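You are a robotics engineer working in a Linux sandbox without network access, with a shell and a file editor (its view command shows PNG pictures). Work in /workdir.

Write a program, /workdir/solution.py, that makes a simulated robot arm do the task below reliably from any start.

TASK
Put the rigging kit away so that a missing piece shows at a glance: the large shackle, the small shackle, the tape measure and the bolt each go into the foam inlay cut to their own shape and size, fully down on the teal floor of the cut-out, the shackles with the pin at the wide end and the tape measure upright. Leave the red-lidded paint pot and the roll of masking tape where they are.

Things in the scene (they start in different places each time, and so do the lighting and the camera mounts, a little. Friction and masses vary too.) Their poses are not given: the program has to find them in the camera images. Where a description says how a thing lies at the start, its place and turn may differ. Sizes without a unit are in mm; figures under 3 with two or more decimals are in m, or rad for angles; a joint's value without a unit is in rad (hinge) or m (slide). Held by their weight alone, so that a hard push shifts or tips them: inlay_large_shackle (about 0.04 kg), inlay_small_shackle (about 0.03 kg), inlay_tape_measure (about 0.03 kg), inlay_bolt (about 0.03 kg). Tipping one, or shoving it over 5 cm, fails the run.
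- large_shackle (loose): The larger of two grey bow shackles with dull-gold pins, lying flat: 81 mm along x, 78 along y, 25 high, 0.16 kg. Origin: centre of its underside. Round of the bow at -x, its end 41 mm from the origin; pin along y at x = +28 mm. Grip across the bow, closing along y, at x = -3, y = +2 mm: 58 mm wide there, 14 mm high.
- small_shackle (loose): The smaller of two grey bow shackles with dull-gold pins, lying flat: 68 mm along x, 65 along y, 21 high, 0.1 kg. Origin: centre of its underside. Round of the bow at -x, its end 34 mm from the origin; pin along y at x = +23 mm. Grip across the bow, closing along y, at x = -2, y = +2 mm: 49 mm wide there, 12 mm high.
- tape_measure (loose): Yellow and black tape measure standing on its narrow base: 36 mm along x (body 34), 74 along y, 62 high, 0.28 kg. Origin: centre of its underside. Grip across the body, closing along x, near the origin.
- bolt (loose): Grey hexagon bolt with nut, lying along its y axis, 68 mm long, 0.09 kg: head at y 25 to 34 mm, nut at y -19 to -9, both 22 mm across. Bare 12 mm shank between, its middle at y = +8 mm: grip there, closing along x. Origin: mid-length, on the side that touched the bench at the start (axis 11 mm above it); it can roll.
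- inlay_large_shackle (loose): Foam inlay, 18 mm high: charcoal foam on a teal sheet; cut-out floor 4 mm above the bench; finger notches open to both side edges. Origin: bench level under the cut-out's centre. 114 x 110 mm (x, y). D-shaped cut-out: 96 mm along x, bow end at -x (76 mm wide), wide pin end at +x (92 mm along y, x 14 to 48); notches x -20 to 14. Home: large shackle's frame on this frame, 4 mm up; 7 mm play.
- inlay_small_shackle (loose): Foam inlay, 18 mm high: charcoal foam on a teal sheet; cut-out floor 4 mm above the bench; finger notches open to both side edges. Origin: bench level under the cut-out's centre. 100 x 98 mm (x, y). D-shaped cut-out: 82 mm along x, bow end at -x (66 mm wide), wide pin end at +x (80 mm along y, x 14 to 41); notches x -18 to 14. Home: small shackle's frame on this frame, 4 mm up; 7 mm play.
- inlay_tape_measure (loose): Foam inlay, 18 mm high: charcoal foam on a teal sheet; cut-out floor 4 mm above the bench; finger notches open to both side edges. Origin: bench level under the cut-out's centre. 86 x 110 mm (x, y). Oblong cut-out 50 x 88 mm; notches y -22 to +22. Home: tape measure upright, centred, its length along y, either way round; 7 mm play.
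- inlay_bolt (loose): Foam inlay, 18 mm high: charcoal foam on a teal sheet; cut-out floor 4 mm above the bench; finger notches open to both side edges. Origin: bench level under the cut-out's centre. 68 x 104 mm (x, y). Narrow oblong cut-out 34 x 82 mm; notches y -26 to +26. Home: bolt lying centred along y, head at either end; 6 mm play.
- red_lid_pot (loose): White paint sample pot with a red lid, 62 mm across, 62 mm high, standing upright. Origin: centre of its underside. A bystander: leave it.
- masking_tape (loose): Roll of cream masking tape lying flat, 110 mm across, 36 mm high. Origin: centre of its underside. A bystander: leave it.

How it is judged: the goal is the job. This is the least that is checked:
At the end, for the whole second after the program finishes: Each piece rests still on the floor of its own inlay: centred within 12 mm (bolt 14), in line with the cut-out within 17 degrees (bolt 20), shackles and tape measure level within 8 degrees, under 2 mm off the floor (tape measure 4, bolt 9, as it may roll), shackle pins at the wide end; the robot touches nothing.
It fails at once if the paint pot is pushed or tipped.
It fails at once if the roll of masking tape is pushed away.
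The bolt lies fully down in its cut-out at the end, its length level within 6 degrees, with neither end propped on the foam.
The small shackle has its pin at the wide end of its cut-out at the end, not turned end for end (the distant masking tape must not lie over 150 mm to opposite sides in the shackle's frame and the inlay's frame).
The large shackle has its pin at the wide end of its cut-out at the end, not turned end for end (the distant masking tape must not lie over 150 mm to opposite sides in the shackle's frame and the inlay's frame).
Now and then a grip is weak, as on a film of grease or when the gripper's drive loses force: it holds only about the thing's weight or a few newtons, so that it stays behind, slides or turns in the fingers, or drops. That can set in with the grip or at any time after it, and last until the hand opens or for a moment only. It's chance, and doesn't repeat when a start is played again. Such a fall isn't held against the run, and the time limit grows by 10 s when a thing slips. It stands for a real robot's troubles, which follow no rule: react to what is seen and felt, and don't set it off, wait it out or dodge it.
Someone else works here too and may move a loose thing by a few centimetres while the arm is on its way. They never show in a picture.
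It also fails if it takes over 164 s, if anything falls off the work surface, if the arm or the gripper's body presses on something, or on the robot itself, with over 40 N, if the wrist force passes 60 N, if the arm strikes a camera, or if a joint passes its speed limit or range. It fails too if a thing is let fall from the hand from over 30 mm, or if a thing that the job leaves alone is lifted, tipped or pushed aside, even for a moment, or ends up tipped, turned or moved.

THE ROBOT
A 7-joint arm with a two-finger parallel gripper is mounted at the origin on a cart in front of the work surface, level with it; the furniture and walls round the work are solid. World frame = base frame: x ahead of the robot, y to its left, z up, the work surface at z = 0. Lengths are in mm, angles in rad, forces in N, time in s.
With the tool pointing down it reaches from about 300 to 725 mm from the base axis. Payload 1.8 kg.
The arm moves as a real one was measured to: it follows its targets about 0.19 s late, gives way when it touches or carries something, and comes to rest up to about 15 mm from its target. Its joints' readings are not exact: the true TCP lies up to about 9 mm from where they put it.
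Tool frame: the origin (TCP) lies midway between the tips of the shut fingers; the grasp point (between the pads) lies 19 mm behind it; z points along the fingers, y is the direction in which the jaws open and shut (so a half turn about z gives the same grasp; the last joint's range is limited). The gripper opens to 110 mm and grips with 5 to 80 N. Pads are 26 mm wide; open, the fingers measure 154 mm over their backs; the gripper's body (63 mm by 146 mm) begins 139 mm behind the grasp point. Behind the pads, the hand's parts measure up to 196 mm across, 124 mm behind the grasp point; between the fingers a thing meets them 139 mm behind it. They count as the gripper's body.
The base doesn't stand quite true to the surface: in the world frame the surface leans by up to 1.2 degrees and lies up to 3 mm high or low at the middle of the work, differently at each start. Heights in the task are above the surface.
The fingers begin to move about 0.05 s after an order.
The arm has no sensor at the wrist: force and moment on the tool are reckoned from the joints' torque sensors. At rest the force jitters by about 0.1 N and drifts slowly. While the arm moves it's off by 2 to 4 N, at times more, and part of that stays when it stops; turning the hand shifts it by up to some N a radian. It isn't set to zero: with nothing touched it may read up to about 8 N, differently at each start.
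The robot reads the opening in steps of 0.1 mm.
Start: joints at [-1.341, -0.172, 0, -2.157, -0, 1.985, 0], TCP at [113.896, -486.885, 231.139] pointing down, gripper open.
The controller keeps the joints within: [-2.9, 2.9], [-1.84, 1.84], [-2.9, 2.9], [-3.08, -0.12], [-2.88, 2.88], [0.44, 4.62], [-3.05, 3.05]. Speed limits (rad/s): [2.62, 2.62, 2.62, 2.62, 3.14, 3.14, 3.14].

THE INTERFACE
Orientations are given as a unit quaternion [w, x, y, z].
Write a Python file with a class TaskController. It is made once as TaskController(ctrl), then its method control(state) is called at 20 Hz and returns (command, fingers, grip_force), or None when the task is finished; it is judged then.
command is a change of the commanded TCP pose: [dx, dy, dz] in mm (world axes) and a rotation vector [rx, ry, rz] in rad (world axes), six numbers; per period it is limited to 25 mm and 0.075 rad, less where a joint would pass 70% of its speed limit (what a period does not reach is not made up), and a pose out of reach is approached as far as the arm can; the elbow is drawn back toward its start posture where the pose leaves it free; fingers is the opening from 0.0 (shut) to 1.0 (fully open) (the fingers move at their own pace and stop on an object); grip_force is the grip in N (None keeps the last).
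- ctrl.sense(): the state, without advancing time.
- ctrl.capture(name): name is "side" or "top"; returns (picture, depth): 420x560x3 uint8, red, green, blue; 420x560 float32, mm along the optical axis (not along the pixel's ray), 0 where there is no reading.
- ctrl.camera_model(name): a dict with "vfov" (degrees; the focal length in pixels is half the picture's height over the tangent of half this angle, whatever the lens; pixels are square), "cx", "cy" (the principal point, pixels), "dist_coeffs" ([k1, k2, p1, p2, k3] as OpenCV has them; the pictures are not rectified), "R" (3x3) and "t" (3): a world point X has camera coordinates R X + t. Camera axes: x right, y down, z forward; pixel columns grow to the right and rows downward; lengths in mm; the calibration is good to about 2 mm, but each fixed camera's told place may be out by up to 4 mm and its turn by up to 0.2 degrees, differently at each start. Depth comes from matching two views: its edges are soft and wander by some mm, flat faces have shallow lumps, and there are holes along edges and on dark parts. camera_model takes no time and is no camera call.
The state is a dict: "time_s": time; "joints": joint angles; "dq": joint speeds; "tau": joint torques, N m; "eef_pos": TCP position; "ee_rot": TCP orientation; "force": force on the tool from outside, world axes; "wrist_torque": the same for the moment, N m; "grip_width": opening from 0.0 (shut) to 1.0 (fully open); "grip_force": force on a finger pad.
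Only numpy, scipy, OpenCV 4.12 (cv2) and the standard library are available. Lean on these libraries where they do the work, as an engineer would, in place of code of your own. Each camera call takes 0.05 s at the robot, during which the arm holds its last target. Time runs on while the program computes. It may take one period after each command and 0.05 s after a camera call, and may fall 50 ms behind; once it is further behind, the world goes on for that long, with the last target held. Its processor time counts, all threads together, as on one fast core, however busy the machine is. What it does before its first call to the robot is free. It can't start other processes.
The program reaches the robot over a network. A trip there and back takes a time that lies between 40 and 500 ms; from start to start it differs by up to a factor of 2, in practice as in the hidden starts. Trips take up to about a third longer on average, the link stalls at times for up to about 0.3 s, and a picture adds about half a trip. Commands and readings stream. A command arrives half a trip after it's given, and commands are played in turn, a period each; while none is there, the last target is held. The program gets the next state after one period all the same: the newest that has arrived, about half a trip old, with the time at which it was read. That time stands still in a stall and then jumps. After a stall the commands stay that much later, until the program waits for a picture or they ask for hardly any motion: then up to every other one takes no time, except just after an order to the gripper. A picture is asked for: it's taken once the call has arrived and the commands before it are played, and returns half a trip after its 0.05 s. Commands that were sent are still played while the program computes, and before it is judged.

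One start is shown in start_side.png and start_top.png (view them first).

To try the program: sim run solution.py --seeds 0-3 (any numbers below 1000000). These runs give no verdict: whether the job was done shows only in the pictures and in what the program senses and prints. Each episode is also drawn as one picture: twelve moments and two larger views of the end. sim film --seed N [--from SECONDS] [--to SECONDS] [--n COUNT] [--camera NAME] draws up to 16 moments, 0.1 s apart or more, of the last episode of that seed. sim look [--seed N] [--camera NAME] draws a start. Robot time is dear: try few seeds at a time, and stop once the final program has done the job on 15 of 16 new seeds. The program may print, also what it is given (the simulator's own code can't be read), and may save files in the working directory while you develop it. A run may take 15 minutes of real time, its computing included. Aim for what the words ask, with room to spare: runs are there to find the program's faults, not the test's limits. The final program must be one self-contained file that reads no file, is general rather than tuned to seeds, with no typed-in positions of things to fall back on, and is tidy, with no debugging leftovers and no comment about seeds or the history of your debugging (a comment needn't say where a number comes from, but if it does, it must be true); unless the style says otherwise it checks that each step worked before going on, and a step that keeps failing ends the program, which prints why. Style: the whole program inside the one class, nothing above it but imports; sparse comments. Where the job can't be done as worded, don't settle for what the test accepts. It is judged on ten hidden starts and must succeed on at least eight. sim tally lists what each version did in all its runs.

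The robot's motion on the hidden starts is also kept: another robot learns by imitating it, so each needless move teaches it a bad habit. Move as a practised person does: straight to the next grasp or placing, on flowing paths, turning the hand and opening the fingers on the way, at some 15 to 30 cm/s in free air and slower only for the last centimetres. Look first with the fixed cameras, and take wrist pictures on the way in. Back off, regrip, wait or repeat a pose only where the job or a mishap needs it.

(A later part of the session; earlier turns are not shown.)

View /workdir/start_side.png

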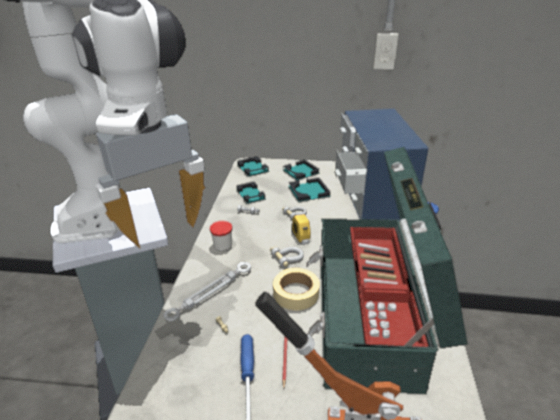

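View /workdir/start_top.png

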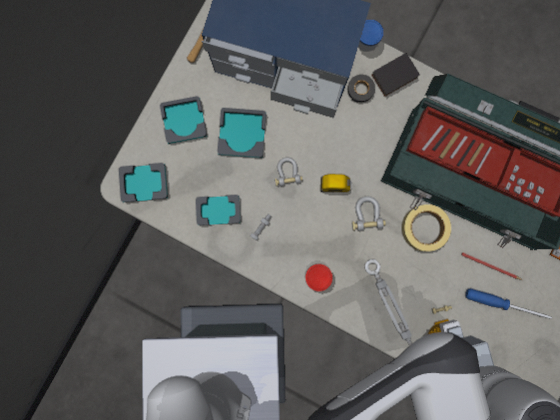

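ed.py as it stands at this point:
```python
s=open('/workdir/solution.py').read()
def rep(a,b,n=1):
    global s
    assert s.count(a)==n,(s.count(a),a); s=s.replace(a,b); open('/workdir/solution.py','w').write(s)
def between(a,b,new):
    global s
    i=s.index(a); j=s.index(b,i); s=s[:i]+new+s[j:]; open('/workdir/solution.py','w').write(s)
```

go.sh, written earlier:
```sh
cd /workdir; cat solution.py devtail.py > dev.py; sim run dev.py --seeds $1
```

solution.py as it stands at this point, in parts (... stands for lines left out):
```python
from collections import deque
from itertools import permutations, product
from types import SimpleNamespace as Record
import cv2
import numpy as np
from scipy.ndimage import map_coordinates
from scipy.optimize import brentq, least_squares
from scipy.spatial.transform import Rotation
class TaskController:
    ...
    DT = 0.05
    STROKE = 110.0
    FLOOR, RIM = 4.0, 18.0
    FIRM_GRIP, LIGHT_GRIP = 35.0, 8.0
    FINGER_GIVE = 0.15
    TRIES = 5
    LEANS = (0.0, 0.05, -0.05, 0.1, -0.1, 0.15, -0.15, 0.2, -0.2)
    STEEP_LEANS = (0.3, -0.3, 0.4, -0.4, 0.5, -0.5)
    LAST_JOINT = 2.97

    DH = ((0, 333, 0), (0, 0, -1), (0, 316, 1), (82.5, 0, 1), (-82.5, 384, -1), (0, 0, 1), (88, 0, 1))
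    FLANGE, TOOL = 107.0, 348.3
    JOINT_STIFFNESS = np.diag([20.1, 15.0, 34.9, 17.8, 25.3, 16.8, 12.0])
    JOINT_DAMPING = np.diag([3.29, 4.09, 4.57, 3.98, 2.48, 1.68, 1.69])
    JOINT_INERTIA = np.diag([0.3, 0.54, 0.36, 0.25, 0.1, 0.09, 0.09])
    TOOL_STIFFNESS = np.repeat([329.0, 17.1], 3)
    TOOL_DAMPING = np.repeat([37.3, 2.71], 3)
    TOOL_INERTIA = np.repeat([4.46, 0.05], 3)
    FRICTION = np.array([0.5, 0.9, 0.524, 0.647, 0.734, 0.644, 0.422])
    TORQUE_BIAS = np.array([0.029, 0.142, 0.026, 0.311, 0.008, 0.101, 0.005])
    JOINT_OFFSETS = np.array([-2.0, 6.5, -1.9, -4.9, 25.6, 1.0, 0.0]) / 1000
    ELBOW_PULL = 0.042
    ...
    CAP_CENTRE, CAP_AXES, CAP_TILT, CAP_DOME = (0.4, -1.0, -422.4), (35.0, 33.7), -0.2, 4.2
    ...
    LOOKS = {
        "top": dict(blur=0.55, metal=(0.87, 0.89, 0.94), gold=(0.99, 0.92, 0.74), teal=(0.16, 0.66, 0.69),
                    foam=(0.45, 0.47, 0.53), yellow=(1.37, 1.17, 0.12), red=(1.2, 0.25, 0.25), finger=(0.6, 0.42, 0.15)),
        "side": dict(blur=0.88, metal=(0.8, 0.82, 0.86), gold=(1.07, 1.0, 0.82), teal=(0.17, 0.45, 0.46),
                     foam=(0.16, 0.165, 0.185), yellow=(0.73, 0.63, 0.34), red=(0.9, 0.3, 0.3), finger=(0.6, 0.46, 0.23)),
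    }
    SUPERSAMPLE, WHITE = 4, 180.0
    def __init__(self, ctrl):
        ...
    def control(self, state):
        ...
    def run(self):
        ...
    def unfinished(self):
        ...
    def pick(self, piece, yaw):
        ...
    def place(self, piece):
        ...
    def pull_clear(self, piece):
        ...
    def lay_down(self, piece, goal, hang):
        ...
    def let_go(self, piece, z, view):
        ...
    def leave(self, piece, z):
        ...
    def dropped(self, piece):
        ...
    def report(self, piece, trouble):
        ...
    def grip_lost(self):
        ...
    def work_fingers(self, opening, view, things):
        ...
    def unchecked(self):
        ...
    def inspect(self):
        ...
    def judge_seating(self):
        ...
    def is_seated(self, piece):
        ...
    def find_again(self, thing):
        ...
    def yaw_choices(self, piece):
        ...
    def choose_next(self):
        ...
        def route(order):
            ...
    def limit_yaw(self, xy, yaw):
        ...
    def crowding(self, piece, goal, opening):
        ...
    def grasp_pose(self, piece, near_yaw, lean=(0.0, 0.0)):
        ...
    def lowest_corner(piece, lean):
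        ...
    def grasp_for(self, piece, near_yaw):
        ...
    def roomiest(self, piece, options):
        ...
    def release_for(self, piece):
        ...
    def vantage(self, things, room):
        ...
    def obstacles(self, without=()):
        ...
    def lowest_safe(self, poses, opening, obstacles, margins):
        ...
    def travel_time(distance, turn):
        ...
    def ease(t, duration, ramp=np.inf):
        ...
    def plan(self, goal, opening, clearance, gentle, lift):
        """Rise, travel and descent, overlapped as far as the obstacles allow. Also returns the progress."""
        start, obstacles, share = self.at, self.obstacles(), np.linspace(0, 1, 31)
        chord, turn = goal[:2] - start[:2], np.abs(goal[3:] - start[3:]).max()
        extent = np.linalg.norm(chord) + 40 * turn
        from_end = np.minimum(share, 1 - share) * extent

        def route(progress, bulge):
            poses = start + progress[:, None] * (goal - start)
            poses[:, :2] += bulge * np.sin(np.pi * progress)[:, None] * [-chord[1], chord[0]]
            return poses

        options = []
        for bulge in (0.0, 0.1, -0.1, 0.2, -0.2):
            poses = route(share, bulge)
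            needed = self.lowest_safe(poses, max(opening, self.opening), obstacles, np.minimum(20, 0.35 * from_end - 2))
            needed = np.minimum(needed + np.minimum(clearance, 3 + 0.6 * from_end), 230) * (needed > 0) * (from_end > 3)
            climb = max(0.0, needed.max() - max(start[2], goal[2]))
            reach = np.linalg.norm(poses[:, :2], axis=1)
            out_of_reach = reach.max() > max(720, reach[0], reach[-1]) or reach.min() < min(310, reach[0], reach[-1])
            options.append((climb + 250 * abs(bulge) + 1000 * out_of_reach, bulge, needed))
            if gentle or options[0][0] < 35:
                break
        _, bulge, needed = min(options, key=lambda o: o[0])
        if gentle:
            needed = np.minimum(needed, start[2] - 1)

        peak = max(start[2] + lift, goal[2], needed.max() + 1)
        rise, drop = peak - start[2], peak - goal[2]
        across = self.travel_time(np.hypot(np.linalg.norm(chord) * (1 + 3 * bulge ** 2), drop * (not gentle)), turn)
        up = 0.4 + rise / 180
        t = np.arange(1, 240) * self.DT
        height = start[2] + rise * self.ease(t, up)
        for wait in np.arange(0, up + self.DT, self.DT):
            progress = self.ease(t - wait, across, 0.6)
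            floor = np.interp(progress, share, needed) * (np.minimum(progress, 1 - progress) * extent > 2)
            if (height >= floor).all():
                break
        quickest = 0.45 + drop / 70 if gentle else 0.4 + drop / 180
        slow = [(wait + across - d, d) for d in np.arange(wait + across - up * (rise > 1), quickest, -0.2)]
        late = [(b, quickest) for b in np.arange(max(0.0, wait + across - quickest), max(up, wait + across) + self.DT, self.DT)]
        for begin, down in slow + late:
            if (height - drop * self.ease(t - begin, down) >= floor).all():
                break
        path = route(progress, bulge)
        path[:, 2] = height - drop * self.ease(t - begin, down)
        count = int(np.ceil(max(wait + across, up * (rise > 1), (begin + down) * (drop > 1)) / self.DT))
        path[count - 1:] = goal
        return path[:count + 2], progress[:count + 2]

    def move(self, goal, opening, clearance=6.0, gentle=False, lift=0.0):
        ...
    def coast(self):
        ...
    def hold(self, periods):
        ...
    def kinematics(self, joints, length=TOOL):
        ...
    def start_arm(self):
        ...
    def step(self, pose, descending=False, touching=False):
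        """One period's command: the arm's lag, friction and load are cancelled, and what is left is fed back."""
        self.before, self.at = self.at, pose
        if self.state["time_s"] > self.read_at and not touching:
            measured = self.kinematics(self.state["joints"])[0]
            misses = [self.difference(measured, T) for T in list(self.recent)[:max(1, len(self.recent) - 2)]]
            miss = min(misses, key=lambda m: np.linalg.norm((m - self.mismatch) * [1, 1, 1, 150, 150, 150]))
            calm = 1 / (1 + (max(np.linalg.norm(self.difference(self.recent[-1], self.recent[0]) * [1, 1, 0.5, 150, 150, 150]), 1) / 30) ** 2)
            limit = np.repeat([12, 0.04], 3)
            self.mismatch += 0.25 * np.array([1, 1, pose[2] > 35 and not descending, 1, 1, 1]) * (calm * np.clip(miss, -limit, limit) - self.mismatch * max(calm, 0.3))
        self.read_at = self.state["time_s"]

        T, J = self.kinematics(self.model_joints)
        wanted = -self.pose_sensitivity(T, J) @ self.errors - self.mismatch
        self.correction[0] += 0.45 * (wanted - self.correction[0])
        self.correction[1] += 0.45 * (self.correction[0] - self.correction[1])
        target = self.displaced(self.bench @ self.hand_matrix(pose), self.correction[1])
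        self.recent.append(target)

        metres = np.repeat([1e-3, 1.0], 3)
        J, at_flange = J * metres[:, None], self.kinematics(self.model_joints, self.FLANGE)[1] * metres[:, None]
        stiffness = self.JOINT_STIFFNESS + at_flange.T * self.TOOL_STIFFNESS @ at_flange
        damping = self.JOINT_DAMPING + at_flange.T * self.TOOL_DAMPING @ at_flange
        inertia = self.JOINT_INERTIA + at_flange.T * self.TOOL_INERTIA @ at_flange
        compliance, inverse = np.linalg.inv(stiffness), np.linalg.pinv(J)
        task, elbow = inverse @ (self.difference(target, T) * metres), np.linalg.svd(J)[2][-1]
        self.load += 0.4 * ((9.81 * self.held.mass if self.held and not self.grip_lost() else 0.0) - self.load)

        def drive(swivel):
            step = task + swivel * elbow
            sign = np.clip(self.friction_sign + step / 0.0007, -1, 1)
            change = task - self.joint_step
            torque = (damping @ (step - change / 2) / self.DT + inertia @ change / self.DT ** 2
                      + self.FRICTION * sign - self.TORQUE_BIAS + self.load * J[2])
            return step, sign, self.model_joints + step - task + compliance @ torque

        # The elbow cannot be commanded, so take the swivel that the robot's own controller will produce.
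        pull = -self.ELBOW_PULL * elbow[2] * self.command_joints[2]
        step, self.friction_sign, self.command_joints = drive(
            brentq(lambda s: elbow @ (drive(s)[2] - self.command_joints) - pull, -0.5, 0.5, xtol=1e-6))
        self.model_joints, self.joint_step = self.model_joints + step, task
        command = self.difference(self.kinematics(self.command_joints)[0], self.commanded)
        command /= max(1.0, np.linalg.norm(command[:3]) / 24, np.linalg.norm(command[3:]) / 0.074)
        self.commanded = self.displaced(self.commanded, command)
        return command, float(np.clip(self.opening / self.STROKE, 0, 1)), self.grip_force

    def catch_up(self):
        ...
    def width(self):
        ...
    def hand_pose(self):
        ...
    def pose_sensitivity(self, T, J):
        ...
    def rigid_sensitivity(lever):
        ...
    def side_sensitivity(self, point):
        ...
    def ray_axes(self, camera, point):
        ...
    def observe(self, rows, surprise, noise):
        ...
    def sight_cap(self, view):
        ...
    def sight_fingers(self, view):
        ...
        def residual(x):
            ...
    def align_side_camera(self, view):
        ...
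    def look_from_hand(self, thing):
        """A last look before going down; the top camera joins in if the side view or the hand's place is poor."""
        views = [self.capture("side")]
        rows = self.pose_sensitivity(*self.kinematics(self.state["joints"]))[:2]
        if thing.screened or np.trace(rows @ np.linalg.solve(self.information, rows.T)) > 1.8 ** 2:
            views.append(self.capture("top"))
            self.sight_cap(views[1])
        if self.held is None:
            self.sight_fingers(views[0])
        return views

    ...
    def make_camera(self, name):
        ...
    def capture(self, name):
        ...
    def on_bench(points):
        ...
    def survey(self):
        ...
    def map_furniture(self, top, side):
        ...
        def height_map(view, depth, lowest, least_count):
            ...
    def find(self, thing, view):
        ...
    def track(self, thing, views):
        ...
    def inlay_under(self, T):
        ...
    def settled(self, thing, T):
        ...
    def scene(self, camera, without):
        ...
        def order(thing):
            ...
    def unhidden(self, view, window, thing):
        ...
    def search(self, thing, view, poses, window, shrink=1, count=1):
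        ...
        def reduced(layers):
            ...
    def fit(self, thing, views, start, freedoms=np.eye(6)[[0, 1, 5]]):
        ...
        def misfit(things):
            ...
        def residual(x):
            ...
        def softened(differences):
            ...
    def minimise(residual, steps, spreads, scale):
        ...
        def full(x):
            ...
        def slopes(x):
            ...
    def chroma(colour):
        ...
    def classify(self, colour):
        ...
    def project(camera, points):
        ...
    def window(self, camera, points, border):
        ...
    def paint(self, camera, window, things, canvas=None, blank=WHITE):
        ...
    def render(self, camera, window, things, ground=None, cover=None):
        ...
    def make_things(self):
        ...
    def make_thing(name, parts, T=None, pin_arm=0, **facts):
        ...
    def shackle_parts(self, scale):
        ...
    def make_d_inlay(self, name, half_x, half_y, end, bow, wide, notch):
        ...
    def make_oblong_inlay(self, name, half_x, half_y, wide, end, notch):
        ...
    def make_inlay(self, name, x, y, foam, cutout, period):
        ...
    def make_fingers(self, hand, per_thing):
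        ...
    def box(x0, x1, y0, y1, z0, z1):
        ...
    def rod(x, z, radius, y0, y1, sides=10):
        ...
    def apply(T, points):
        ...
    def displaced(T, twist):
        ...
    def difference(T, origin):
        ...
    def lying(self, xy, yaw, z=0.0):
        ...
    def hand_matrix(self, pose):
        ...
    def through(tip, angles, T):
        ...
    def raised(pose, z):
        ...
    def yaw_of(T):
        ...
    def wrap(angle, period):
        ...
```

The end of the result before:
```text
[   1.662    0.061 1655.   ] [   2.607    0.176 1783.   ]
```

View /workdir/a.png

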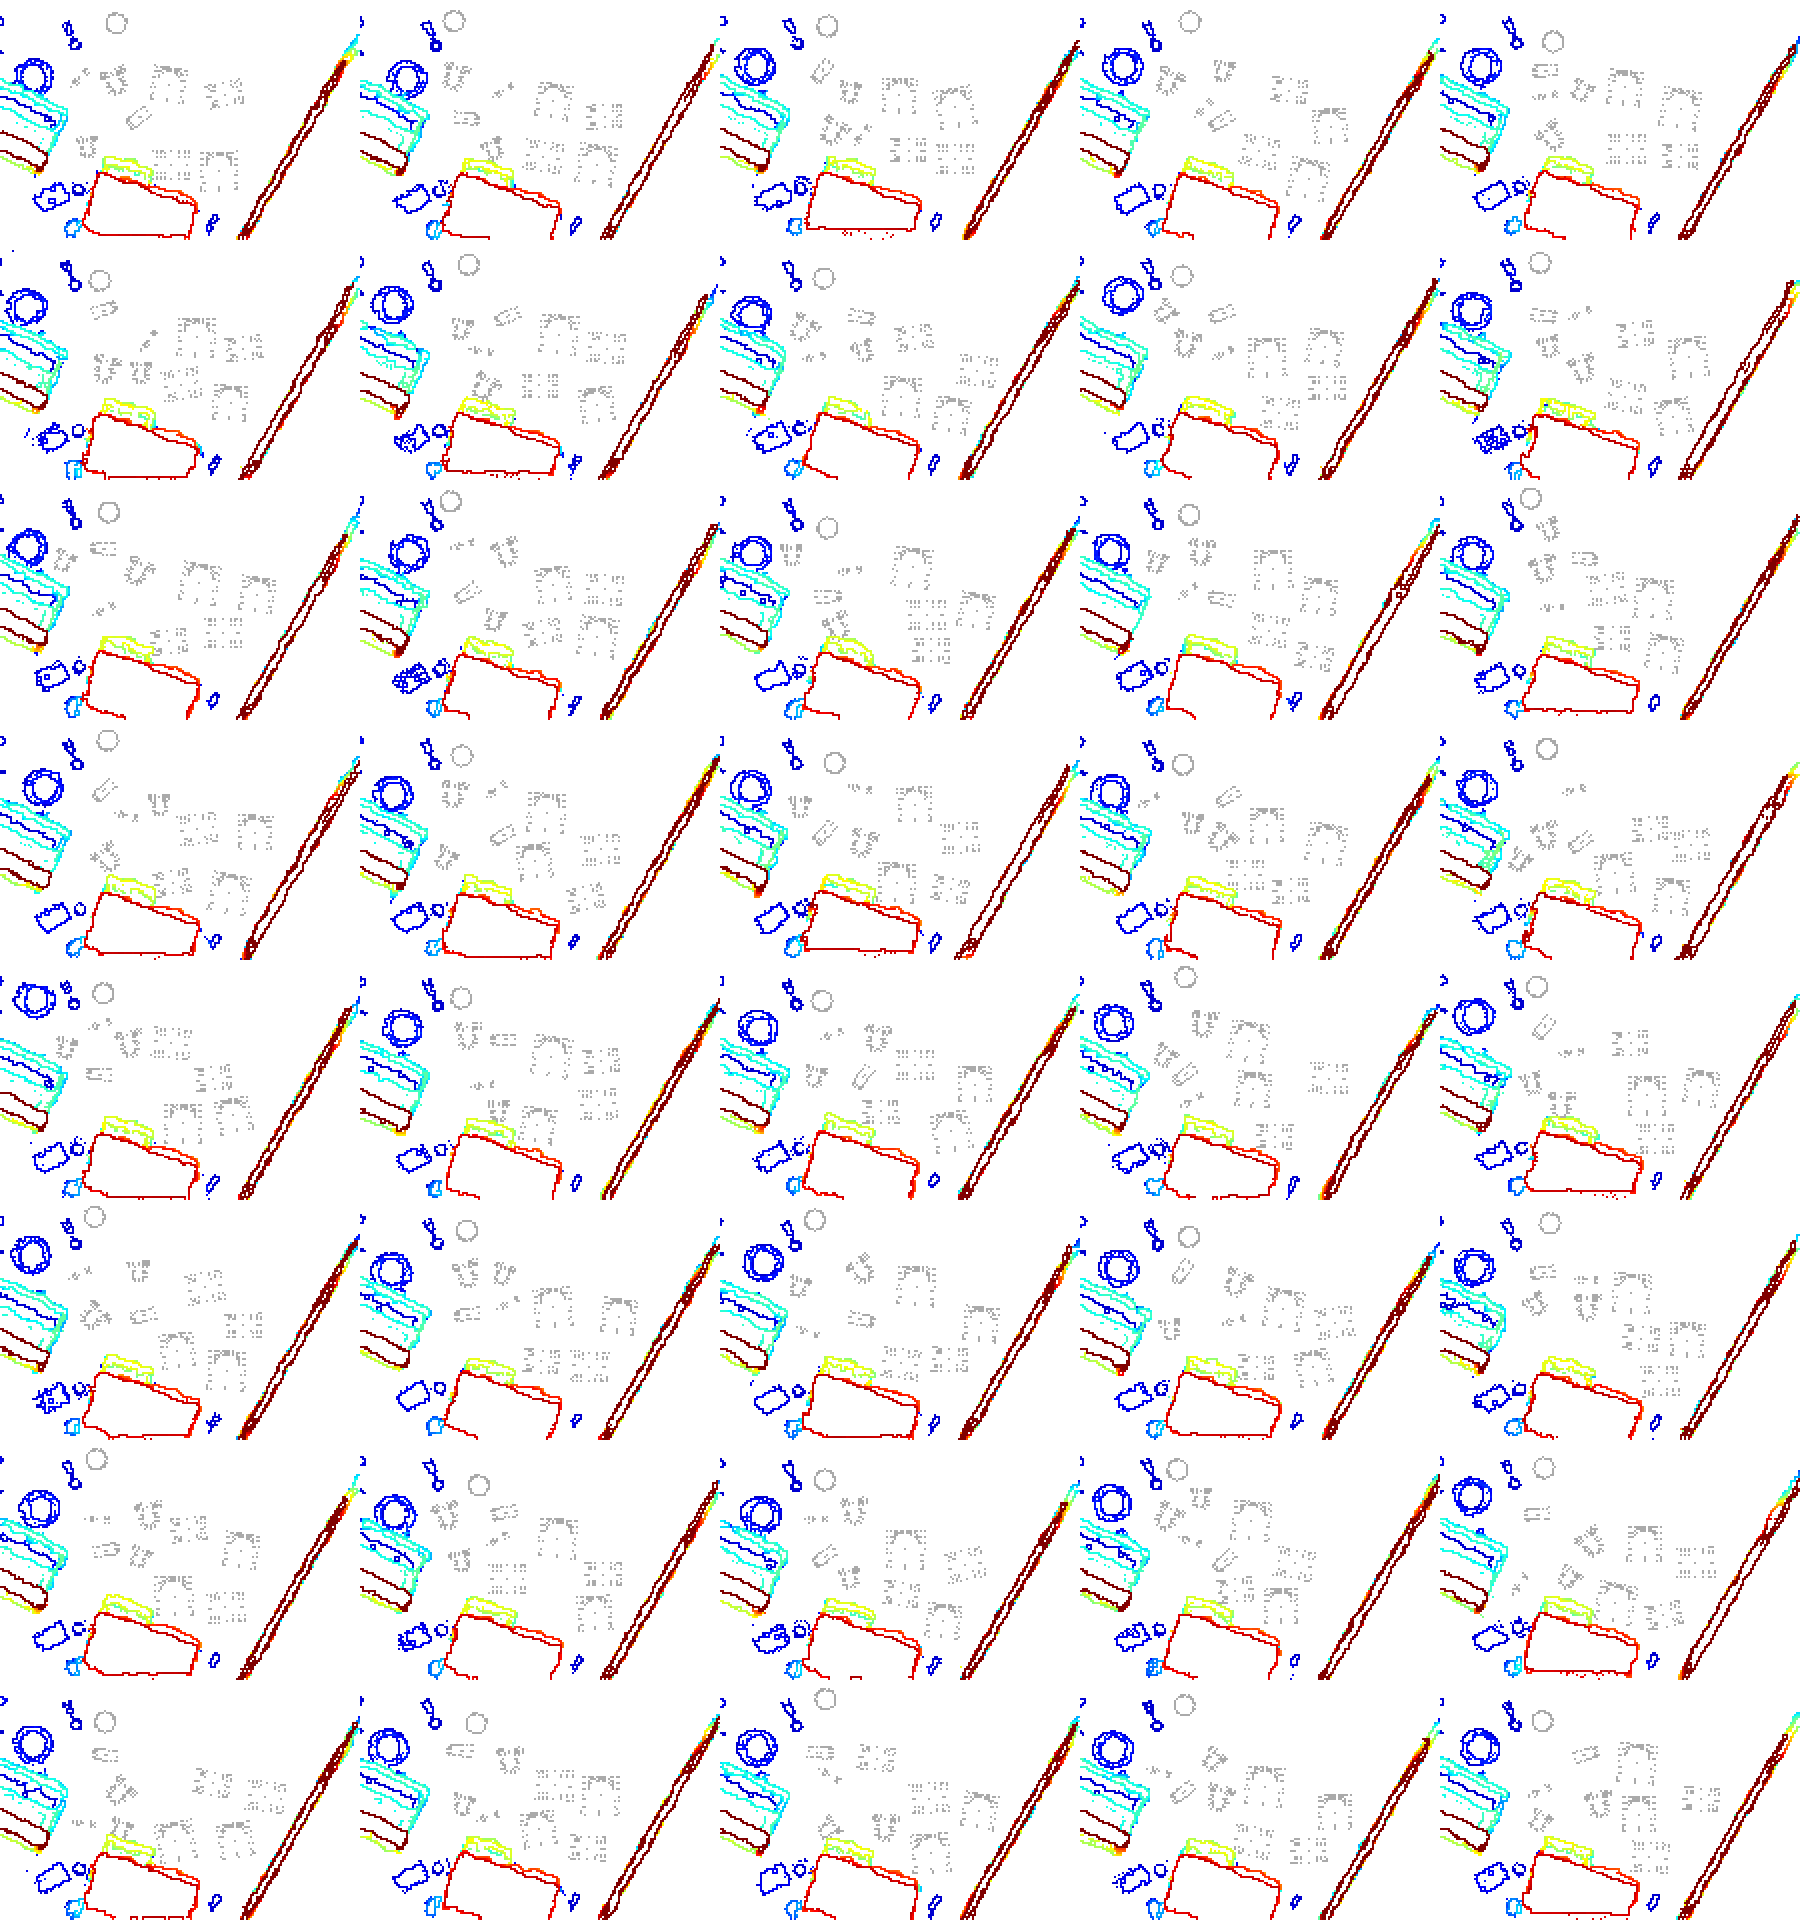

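```bash
cd /workdir && export OMP_NUM_THREADS=1 && bash go.sh 18,37
```

```text
seed 18: ran (46.88 s, 1.93 s of it while the program computed)
  peaks (forces smoothed over 0.04 s; joint_speed as a share of its limit): {'wrist_N': 7.45, 'joint_speed': 0.38}; upsets: ['large_shackle was moved 35 mm at 4.2 s']
  printed:
    SEAT tape measure True off [2.6 2.7] 1.4 deg
    SEAT bolt True off [ 7.3 -0.1] 3.5 deg
    SEAT large shackle True off [3.7 0.9] 0.2 deg
    SEAT small shackle True off [0.1 4.2] 1.0 deg
    All four pieces are seated in their inlays.
    log 922243 errors [-1.1  7.  -1.5 -5.7 24.  -1.3  0. ]
seed 37: ran (47.87 s, 1.23 s of it while the program computed)
  peaks (forces smoothed over 0.04 s; joint_speed as a share of its limit): {'wrist_N': 5.71, 'joint_speed': 0.66}
  printed:
    SEAT tape measure True off [ 0.4 -0.5] -0.0 deg
    SEAT large shackle True off [ 0.9 -1.9] 0.1 deg
    SEAT small shackle True off [2.3 2.9] -2.7 deg
    SEAT bolt True off [ 2.5 -1.2] 1.0 deg
    All four pieces are seated in their inlays.
    log 527592 errors [-3.1  2.7  2.3 -5.8 28.7 -6.1  0. ]
seed 18 drawn, picture: /workdir/pics/film_67_18.png
seed 37 drawn, picture: /workdir/pics/film_67_37.png
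2 run
```

```bash
cd /workdir && grep -E "move|hand err" data/r_527592.txt | tail -32; tail -32 data/r_922243.txt | grep -E "move|hand err|obs"
```

View /workdir/pics/film_67_37.png

```text
 13.6 move [ 615.81 -125.99    1.     -3.17    0.      0.  ] open 80 {'gentle': True}
 15.4   top: hand err [ 0.7 -1.4 -1.1 -6.8 -1.   6.2] w 80.0 gf 0.0 F [ 2.6  4.8 -2.6]
 15.8 move [685.86  13.82  52.     0.11   0.     0.  ] open 0 {'clearance': 42}
 19.4   side: hand err [ 0.8 -0.3  0.1 -3.8 -0.   1. ] w 58.1 gf 35.2 F [-0.8 -0.9 -3. ]
 19.4 move [685.86  13.82   4.     0.11   0.     0.  ] open 0 {'gentle': True}
 21.1   top: hand err [ 0.8  0.   1.  -0.6 -1.8  0.3] w 58.1 gf 35.2 F [-1.2 -1.9 -4.2]
 21.3 move [ 459.52 -285.98   48.      1.06    0.      0.  ] open 44 {'clearance': 22}
 23.9   side: hand err [-0.1  1.9 -0.6 -0.7  0.3  0.2] w 44.0 gf 0.0 F [ 3.8 -1.7 -3. ]
 23.9 move [ 459.52 -285.98    1.      1.06    0.      0.  ] open 44 {'gentle': True}
 25.6   top: hand err [-0.1 -0.2 -1.7  0.5  0.6 -0.1] w 44.0 gf 0.0 F [ 1.9  0.7 -1.9]
 25.9 move [ 406.71 -144.01   46.      1.45    0.      0.  ] open 0 {'clearance': 36}
 27.7   side: hand err [-1.2  0.5 -0.6 -0.2  0.5 -0.7] w 13.6 gf 35.0 F [ 4.9 -0.9 -3.5]
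 27.7 move [ 406.71 -144.01    4.      1.45    0.      0.  ] open 0 {'gentle': True}
 29.2   top: hand err [ 1.4 -1.3 -0.6  0.2 -1.1 -1.4] w 13.6 gf 35.0 F [ 3.3 -0.6 -0.1]
 29.5 move [ 621.76 -300.17   48.      2.23    0.5     0.  ] open 71 {'clearance': 22}
 31.7   side: hand err [ 0.4 -0.1 -2.4 -2.7 -0.   0.5] w 71.0 gf 0.0 F [ 3.4  4.5 -1.7]
 32.1   top: hand err [ 0.4 -0.2 -2.2 -3.6  0.2  0.6] w 71.0 gf 0.0 F [ 3.9  4.9 -1.9]
 32.1 move [ 621.76 -300.17    6.      2.23    0.5     0.  ] open 71 {'gentle': True}
 33.7   top: hand err [ 1.5  1.  -1.3 -3.7  0.1  5.4] w 71.0 gf 0.0 F [ 3.6  2.9 -2.3]
 34.0 move [ 571.76 -300.17    6.      2.23    0.5     0.  ] open 0 {'clearance': 10, 'lift': 12}
 35.2   top: hand err [-0.3  0.1 -0.1  6.  -3.7 -2.5] w 47.1 gf 34.6 F [ 3.8  1.3 -1.6]
 35.4 move [ 568.46 -296.1    48.      2.22    0.      0.  ] open 71 {'clearance': 22}
 37.0   side: hand err [ -9.    1.   -4.1 -59.5 -22.7  -4. ] w 71.0 gf 0.0 F [ 4.7  2.5 -2.2]
 37.3   top: hand err [ -8.3   0.6  -2.5 -60.7 -25.2  -4. ] w 71.0 gf 0.0 F [ 4.3  1.7 -2.8]
 37.3 move [ 564.67 -291.16    1.      2.32    0.      0.  ] open 71 {'gentle': True}
 39.1   top: hand err [ -0.4  -1.7  -1.9 -23.    2.   -0.1] w 71.0 gf 0.0 F [ 2.7  3.2 -2.9]
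 39.4 move [560.31 159.93  52.    -0.18   0.     0.  ] open 0 {'clearance': 42}
 42.6   side: hand err [-3.4 -5.6 -3.7 10.6 51.3 11.8] w 48.3 gf 35.0 F [-0.4 -1.1 -2.2]
 42.6 move [560.31 159.93   4.    -0.18   0.     0.  ] open 0 {'gentle': True}
 44.2   top: hand err [ 0.   3.4 -1.1  9.4 18.5 -5.3] w 48.3 gf 35.0 F [-1.4 -0.6 -2. ]
 44.5 move [400.31 159.93 100.    -0.18   0.     0.  ] open 63 {'clearance': 15}
 46.3   top: hand err [-4.6 -0.9 -1.5 15.7 44.2 -0.5] w 63.0 gf 0.0 F [-0.   0.3 -3.6]
 34.7   top: hand err [-0.6  0.6 -2.  -1.3  0.3 -1. ] w 63.0 gf 0.0 F [-2.7 -4.9  2.8]
 34.7     obs [ 0.1 -0.6  0. ]
 34.7     obs [  2.1 -23.7]
 34.7 move [ 594.07 -385.2     3.36   -0.62    0.     -0.08] open 63 {'gentle': True}
 36.5   top: hand err [ 1.2  1.6 -0.   1.2 -1.   1.1] w 63.0 gf 0.4 F [-0.6 -4.4  1.6]
 36.5     obs [-0.3 -0.7  0. ]
 36.8 move [697.26  78.23  55.56   3.04   0.    -0.08] open 0 {'clearance': 42}
 40.9   side: hand err [-2.4  0.3 -0.9 -2.6  2.9 -0.3] w 48.1 gf 35.0 F [ 1.8 -3.  -2.1]
 40.9 move [697.26  78.23   7.56   3.04   0.    -0.08] open 0 {'gentle': True}
 42.7   top: hand err [-0.5  2.6  0.4 16.9  1.2  0.5] w 48.1 gf 35.0 F [ 2.1 -1.5 -1.1]
 42.8     obs [ 0.2 -0.8  0.8]
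 42.9 move [477.26  78.23 100.     3.04   0.    -0.  ] open 63 {'clearance': 15}
 45.1   top: hand err [-1.  -1.1 -1.5 -3.1  2.1 -3.7] w 63.0 gf 0.0 F [ 2.6 -0.3  1.2]
```

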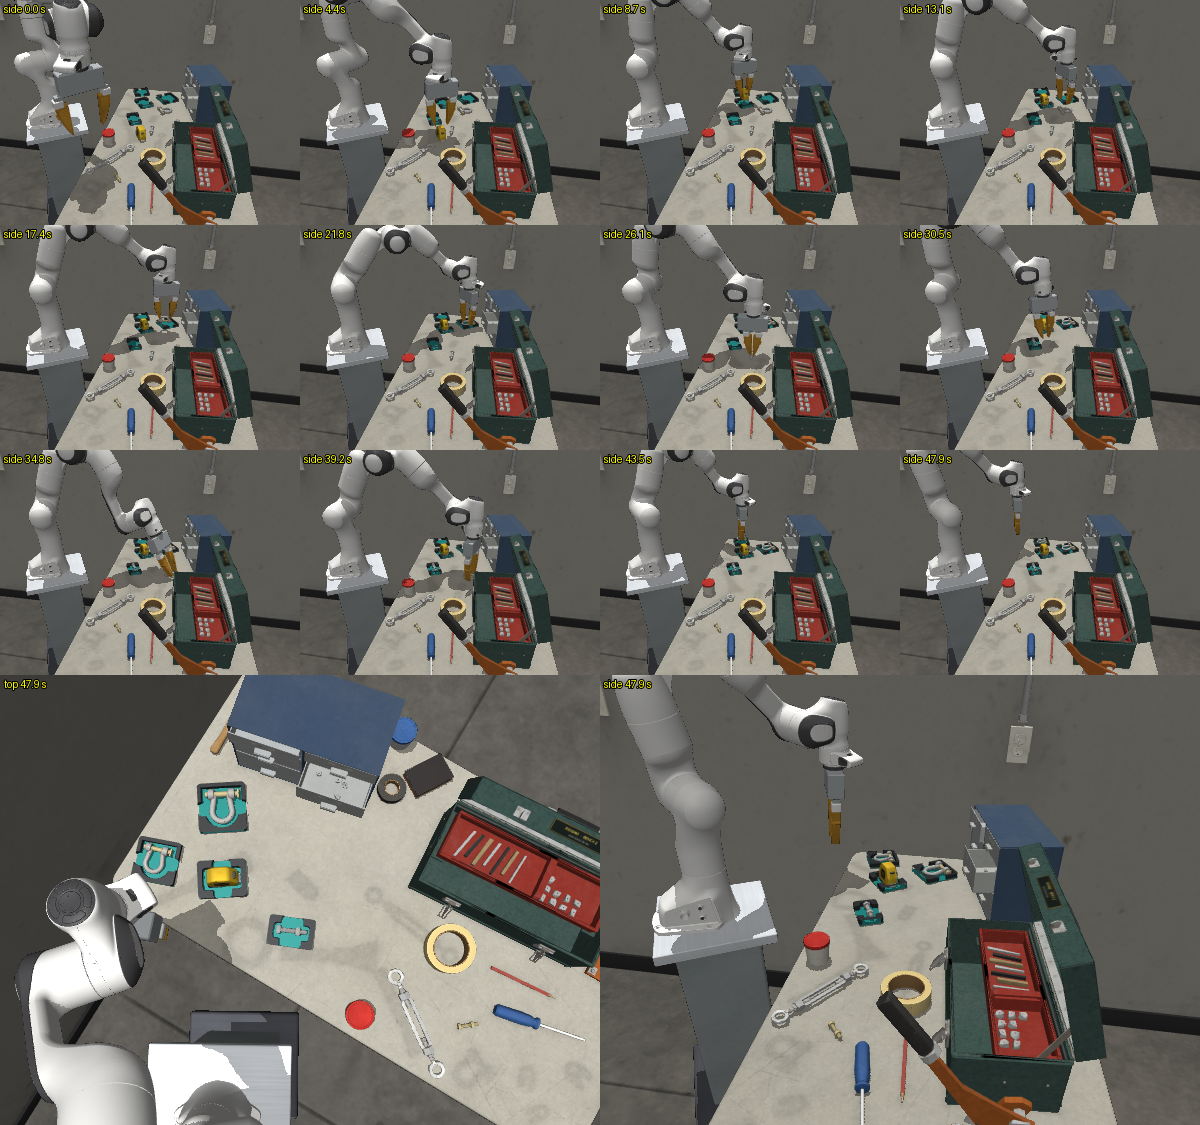

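```bash
cd /workdir && cat > e4.py <<'E'
from ed import *
rep("    FLANGE, TOOL = 107.0, 348.3\n","    FLANGE, TOOL = 107.0, 348.3\n    JOINT_SPEEDS = 0.62 * np.repeat([2.62, 3.14], [4, 3])\n")
rep("        command /= max(1.0, np.linalg.norm(command[:3]) / 24, np.linalg.norm(command[3:]) / 0.074)\n",
"""        command /= max(1.0, np.linalg.norm(command[:3]) / 24, np.linalg.norm(command[3:]) / 0.074,
                       np.abs(inverse @ (command * metres) / self.DT / self.JOINT_SPEEDS).max())
""")
rep("np.abs(goal[3:] - start[3:]).max()","np.abs((goal - start)[3:] * [1, 2.2, 2.2]).max()")
rep("        if self.held is None:\n            self.sight_fingers(views[0])","        if self.held is None and not thing.screened:\n            self.sight_fingers(views[0])")
E
python e4.py; cat > exptail.py <<'E'

_B2=TaskController
class TaskController(_B2):
    def place(s,p):
        if p.pin_arm and p.tries==1:
            yield from s.move(s.raised(s.at,70),0.0)
            yield from s.hold(8)
            w=s.state['grip_width']*110; n=0
            for k in range(200):
                s.opening=w+2.0+0.04*k
                yield s.step(s.at)
                if k%5==0: s.say('   loosen %.2f w %.1f gf %.1f'%(s.opening,s.state['grip_width']*110,s.state['grip_force']))
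                if s.state['grip_force']<(1.6 if p.mass>.15 else 1.1): break
            s.opening=0.0
            yield from s.hold(10)
        return (yield from super().place(p))
E
cat solution.py devtail.py exptail.py > exp.py; OMP_NUM_THREADS=1 sim run exp.py --seeds 4,6
```

```text
seed 4: stopped at 91.44 s: the program stopped with an error, or used up its computing time (91.44 s, 1.6 s of it while the program computed)
  peaks (forces smoothed over 0.04 s; joint_speed as a share of its limit): {'wrist_N': 24.63, 'joint_speed': 0.59}
  printed:
    Traceback (most recent call last):
      File "/workdir/exp.py", line 1186, in control
        _pk.dump(dict(ev=s.ev,pics=s.pics,obs=s.obs,log=s.log,models=s.models),open('/workdir/data/r_%s.pkl'%k,'wb')); open('/workdir/data/r_%s.txt'%k,'w').write('\n'.join(s.txt)+'\n')
        ~~~~~~~~^^^^^^^^^^^^^^^^^^^^^^^^^^^^^^^^^^^^^^^^^^^^^^^^^^^^^^^^^^^^^^^^^^^^^^^^^^^^^^^^^^^^^^^^^^^^^^^^^^^^^
    OSError: [Errno 27] File too large
    SEAT tape measure True off [ 0.7 -0.2] 0.7 deg
    25.2 s, large shackle: stopped 42 mm above the floor
    SEAT large shackle False off [-19.4  -7. ] -17.0 deg
    35.5 s, large shackle: not seated
    SEAT bolt True off [-7.7 -2.6] -2.2 deg
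    SEAT large shackle True off [-4.1 -1.2] 1.9 deg
    62.3 s, small shackle: stopped 34 mm above the floor
    SEAT small shackle False off [12.7  2.4] -6.0 deg
    68.8 s, small shackle: not seated
    76.3 s, small shackle: slipped out of the fingers
    SEAT small shackle False off [  3.2 -20.5] 173.0 deg
    78.0 s, small shackle: not seated
    SEAT small shackle True off [-3.   0.7] -0.5 deg
    All four pieces are seated in their inlays.
    log 219887 errors [-3.8  5.9 -2.3 -7.1 30.7  4.2 -0. ]
seed 6: ran (60.56 s, 1.56 s of it while the program computed)
  peaks (forces smoothed over 0.04 s; joint_speed as a share of its limit): {'wrist_N': 17.17, 'joint_speed': 0.54}
  printed:
    SEAT tape measure True off [1.4 0.7] 0.2 deg
    SEAT bolt True off [7.1 0.4] 3.3 deg
    34.7 s, large shackle: stopped 11 mm above the floor
    52.1 s, small shackle: stopped 38 mm above the floor
    SEAT large shackle True off [-0.2 -3. ] 9.5 deg
    SEAT small shackle True off [2.3 3.3] 3.3 deg
    All four pieces are seated in their inlays.
    log 788804 errors [ 0.9  9.7 -4.1 -1.1 23.4 -1.8 -0. ]
seed 4 drawn, picture: /workdir/pics/film_69_4.png
seed 6 drawn, picture: /workdir/pics/film_69_6.png
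2 run
```

```bash
cd /workdir && rm -f data/r_219887.pkl; grep -v loosen data/r_788804.txt | awk '$1>28' | grep -E "move|hand err|SEAT|shackle " ; sim film --seed 4 --from 22 --to 29.5 --n 16 --camera side;  sim film --seed 4 --from 60 --to 80 --n 16 --camera top
```

```text
 29.1 move [460.15 -28.24  52.52  -0.05   0.     0.  ] open 0 {'clearance': 42}
 32.9   side: hand err [  7.3  -3.8  10.3  -6.  -20.3  -7.5] w 57.5 gf 35.0 F [-6.3  1.8  7.5]
 32.9     fit large shackle inlay  side     d [-28.7  13.8   0. ] [0.   0.   0.46] sc 0.75 vis 0.97
 32.9 move [430.87 -16.22   4.52   0.41   0.     0.  ] open 0 {'gentle': True}
 34.7   top: hand err [ 2.1 -0.1 11.3 -2.5 -0.8 -6.5] w 57.1 gf 35.4 F [-6.8  1.1 10.7]
 34.7 move [430.87 -16.22  56.29   0.41   0.     0.  ] open 0 {'clearance': 42}
 36.0   side: hand err [-5.6  1.6 -2.6  4.2 16.1  2.3] w 56.6 gf 33.8 F [-7.1  1.9 -1.6]
 36.0     fit large shackle inlay  side     d [-18.2   2.5   0. ] [0.   0.   0.05] sc 0.81 vis 0.92
 36.0 move [412.62 -13.97   4.52   0.46   0.     0.  ] open 0 {'gentle': True}
 37.9   top: hand err [  6.9  -1.4  10.2  -4.5 -16.6  -3.1] w 56.7 gf 34.7 F [-9.1 -0.1  7.4]
 37.9 move [412.62 -13.97  13.74   0.46   0.     0.  ] open 0 {'gentle': True}
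 38.6     fit small shackle        top      d [-1.9  3.   0. ] [0.   0.   0.11] sc 0.12 vis 1.00
 38.6     fit small shackle        top      d [-0.5  0.4  0. ] [ 0.    0.   -0.03] sc 0.97 vis 1.00
 38.8 move [ 557.54 -187.88   48.      2.5     0.      0.  ] open 71 {'clearance': 22}
 41.7   side: hand err [-0.4  0.8 -1.2  1.8  2.2  0.9] w 71.0 gf 0.0 F [-2.4 -3.2  0.5]
 41.7     fit small shackle        side     d [-0.9 -1.3  0. ] [0.   0.   0.01] sc 0.92 vis 0.85
 41.7 move [ 557.54 -187.88    1.      2.5     0.      0.  ] open 71 {'gentle': True}
 43.4   top: hand err [ 0.4 -0.3  0.2 -1.7  0.4 -1.2] w 71.0 gf 0.1 F [-0.9 -3.8  1.9]
 43.5     fit small shackle inlay  top      d [0.  0.2 0. ] [ 0.  0. -0.] sc 0.99 vis 1.00
 43.6     fit large shackle inlay  top      d [0. 0. 0.] [0. 0. 0.] sc 0.00 vis 0.00
 43.6     fit large shackle        top      d [0. 0. 0.] [0. 0. 0.] sc 0.00 vis 0.00
 43.7 move [ 557.54 -187.88   70.      2.5     0.      0.  ] open 0 {}
 47.5 move [656.06  72.69  52.99  -0.07   0.     0.  ] open 0 {'clearance': 42}
 50.9   side: hand err [ 0.8 -0.7 -1.4 -3.  -0.4  2.9] w 48.0 gf 35.0 F [-5.   2.5 -0.6]
 50.9     fit small shackle inlay  side     d [-0.3 -5.3  0. ] [0.   0.   0.01] sc 0.78 vis 0.72
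 50.9 move [656.06  72.69   4.99  -0.07   0.     0.  ] open 0 {'gentle': True}
 52.1   top: hand err [  5.6  -0.4  30.8   7.2 -18.5  -1.8] w 48.0 gf 35.1 F [-9.3  3.1 17.2]
 52.1 move [656.06  72.69  65.55  -0.07   0.     0.  ] open 0 {'clearance': 42}
 53.5   side: hand err [-5.3  1.3 -6.4 -7.1 20.9  2.6] w 48.0 gf 35.0 F [-5.4  3.  -0.3]
 53.5     fit small shackle inlay  side     d [-0.4 -4.1  0. ] [0.   0.   0.01] sc 0.82 vis 0.73
 53.5 move [682.    70.96  30.99  -0.07   0.     0.  ] open 0 {'gentle': True}
 56.7   top: hand err [ 2.5  1.   0.4  0.6  1.3 -0.1] w 46.1 gf 9.1 F [-7.3  3.9  4.6]
 57.0 move [508.24 133.92 100.    -0.07   0.     0.  ] open 63 {'clearance': 15}
 58.9   top: hand err [-0.3 -0.2 -2.6 -1.2  1.7  1.1] w 63.0 gf 0.0 F [-5.9  3.2 -0.8]
 58.9     fit large shackle inlay  top      d [-5.   3.2  0. ] [ 0.    0.   -0.06] sc 0.77 vis 0.77
 58.9     fit large shackle        top      d [-7.   0.3  0. ] [0.  0.  0.1] sc 0.90 vis 1.00
 58.9     fit small shackle inlay  top      d [1.5 0.  0. ] [0.   0.   0.01] sc 0.94 vis 0.80
 58.9     fit small shackle        top      d [1.5 2.3 0. ] [0.   0.   0.07] sc 0.93 vis 1.00
 58.9 SEAT tape measure True off [1.5 0.8] 0.4 deg
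 58.9 SEAT large shackle True off [-0.2 -3. ] 9.5 deg
 58.9 SEAT small shackle True off [2.3 3.3] 3.3 deg
picture: /workdir/pics/part_3_4.png
picture: /workdir/pics/part_4_4.png
```

View /workdir/pics/part_3_4.png

View /workdir/pics/film_69_6.png

View /workdir/pics/film_69_4.png

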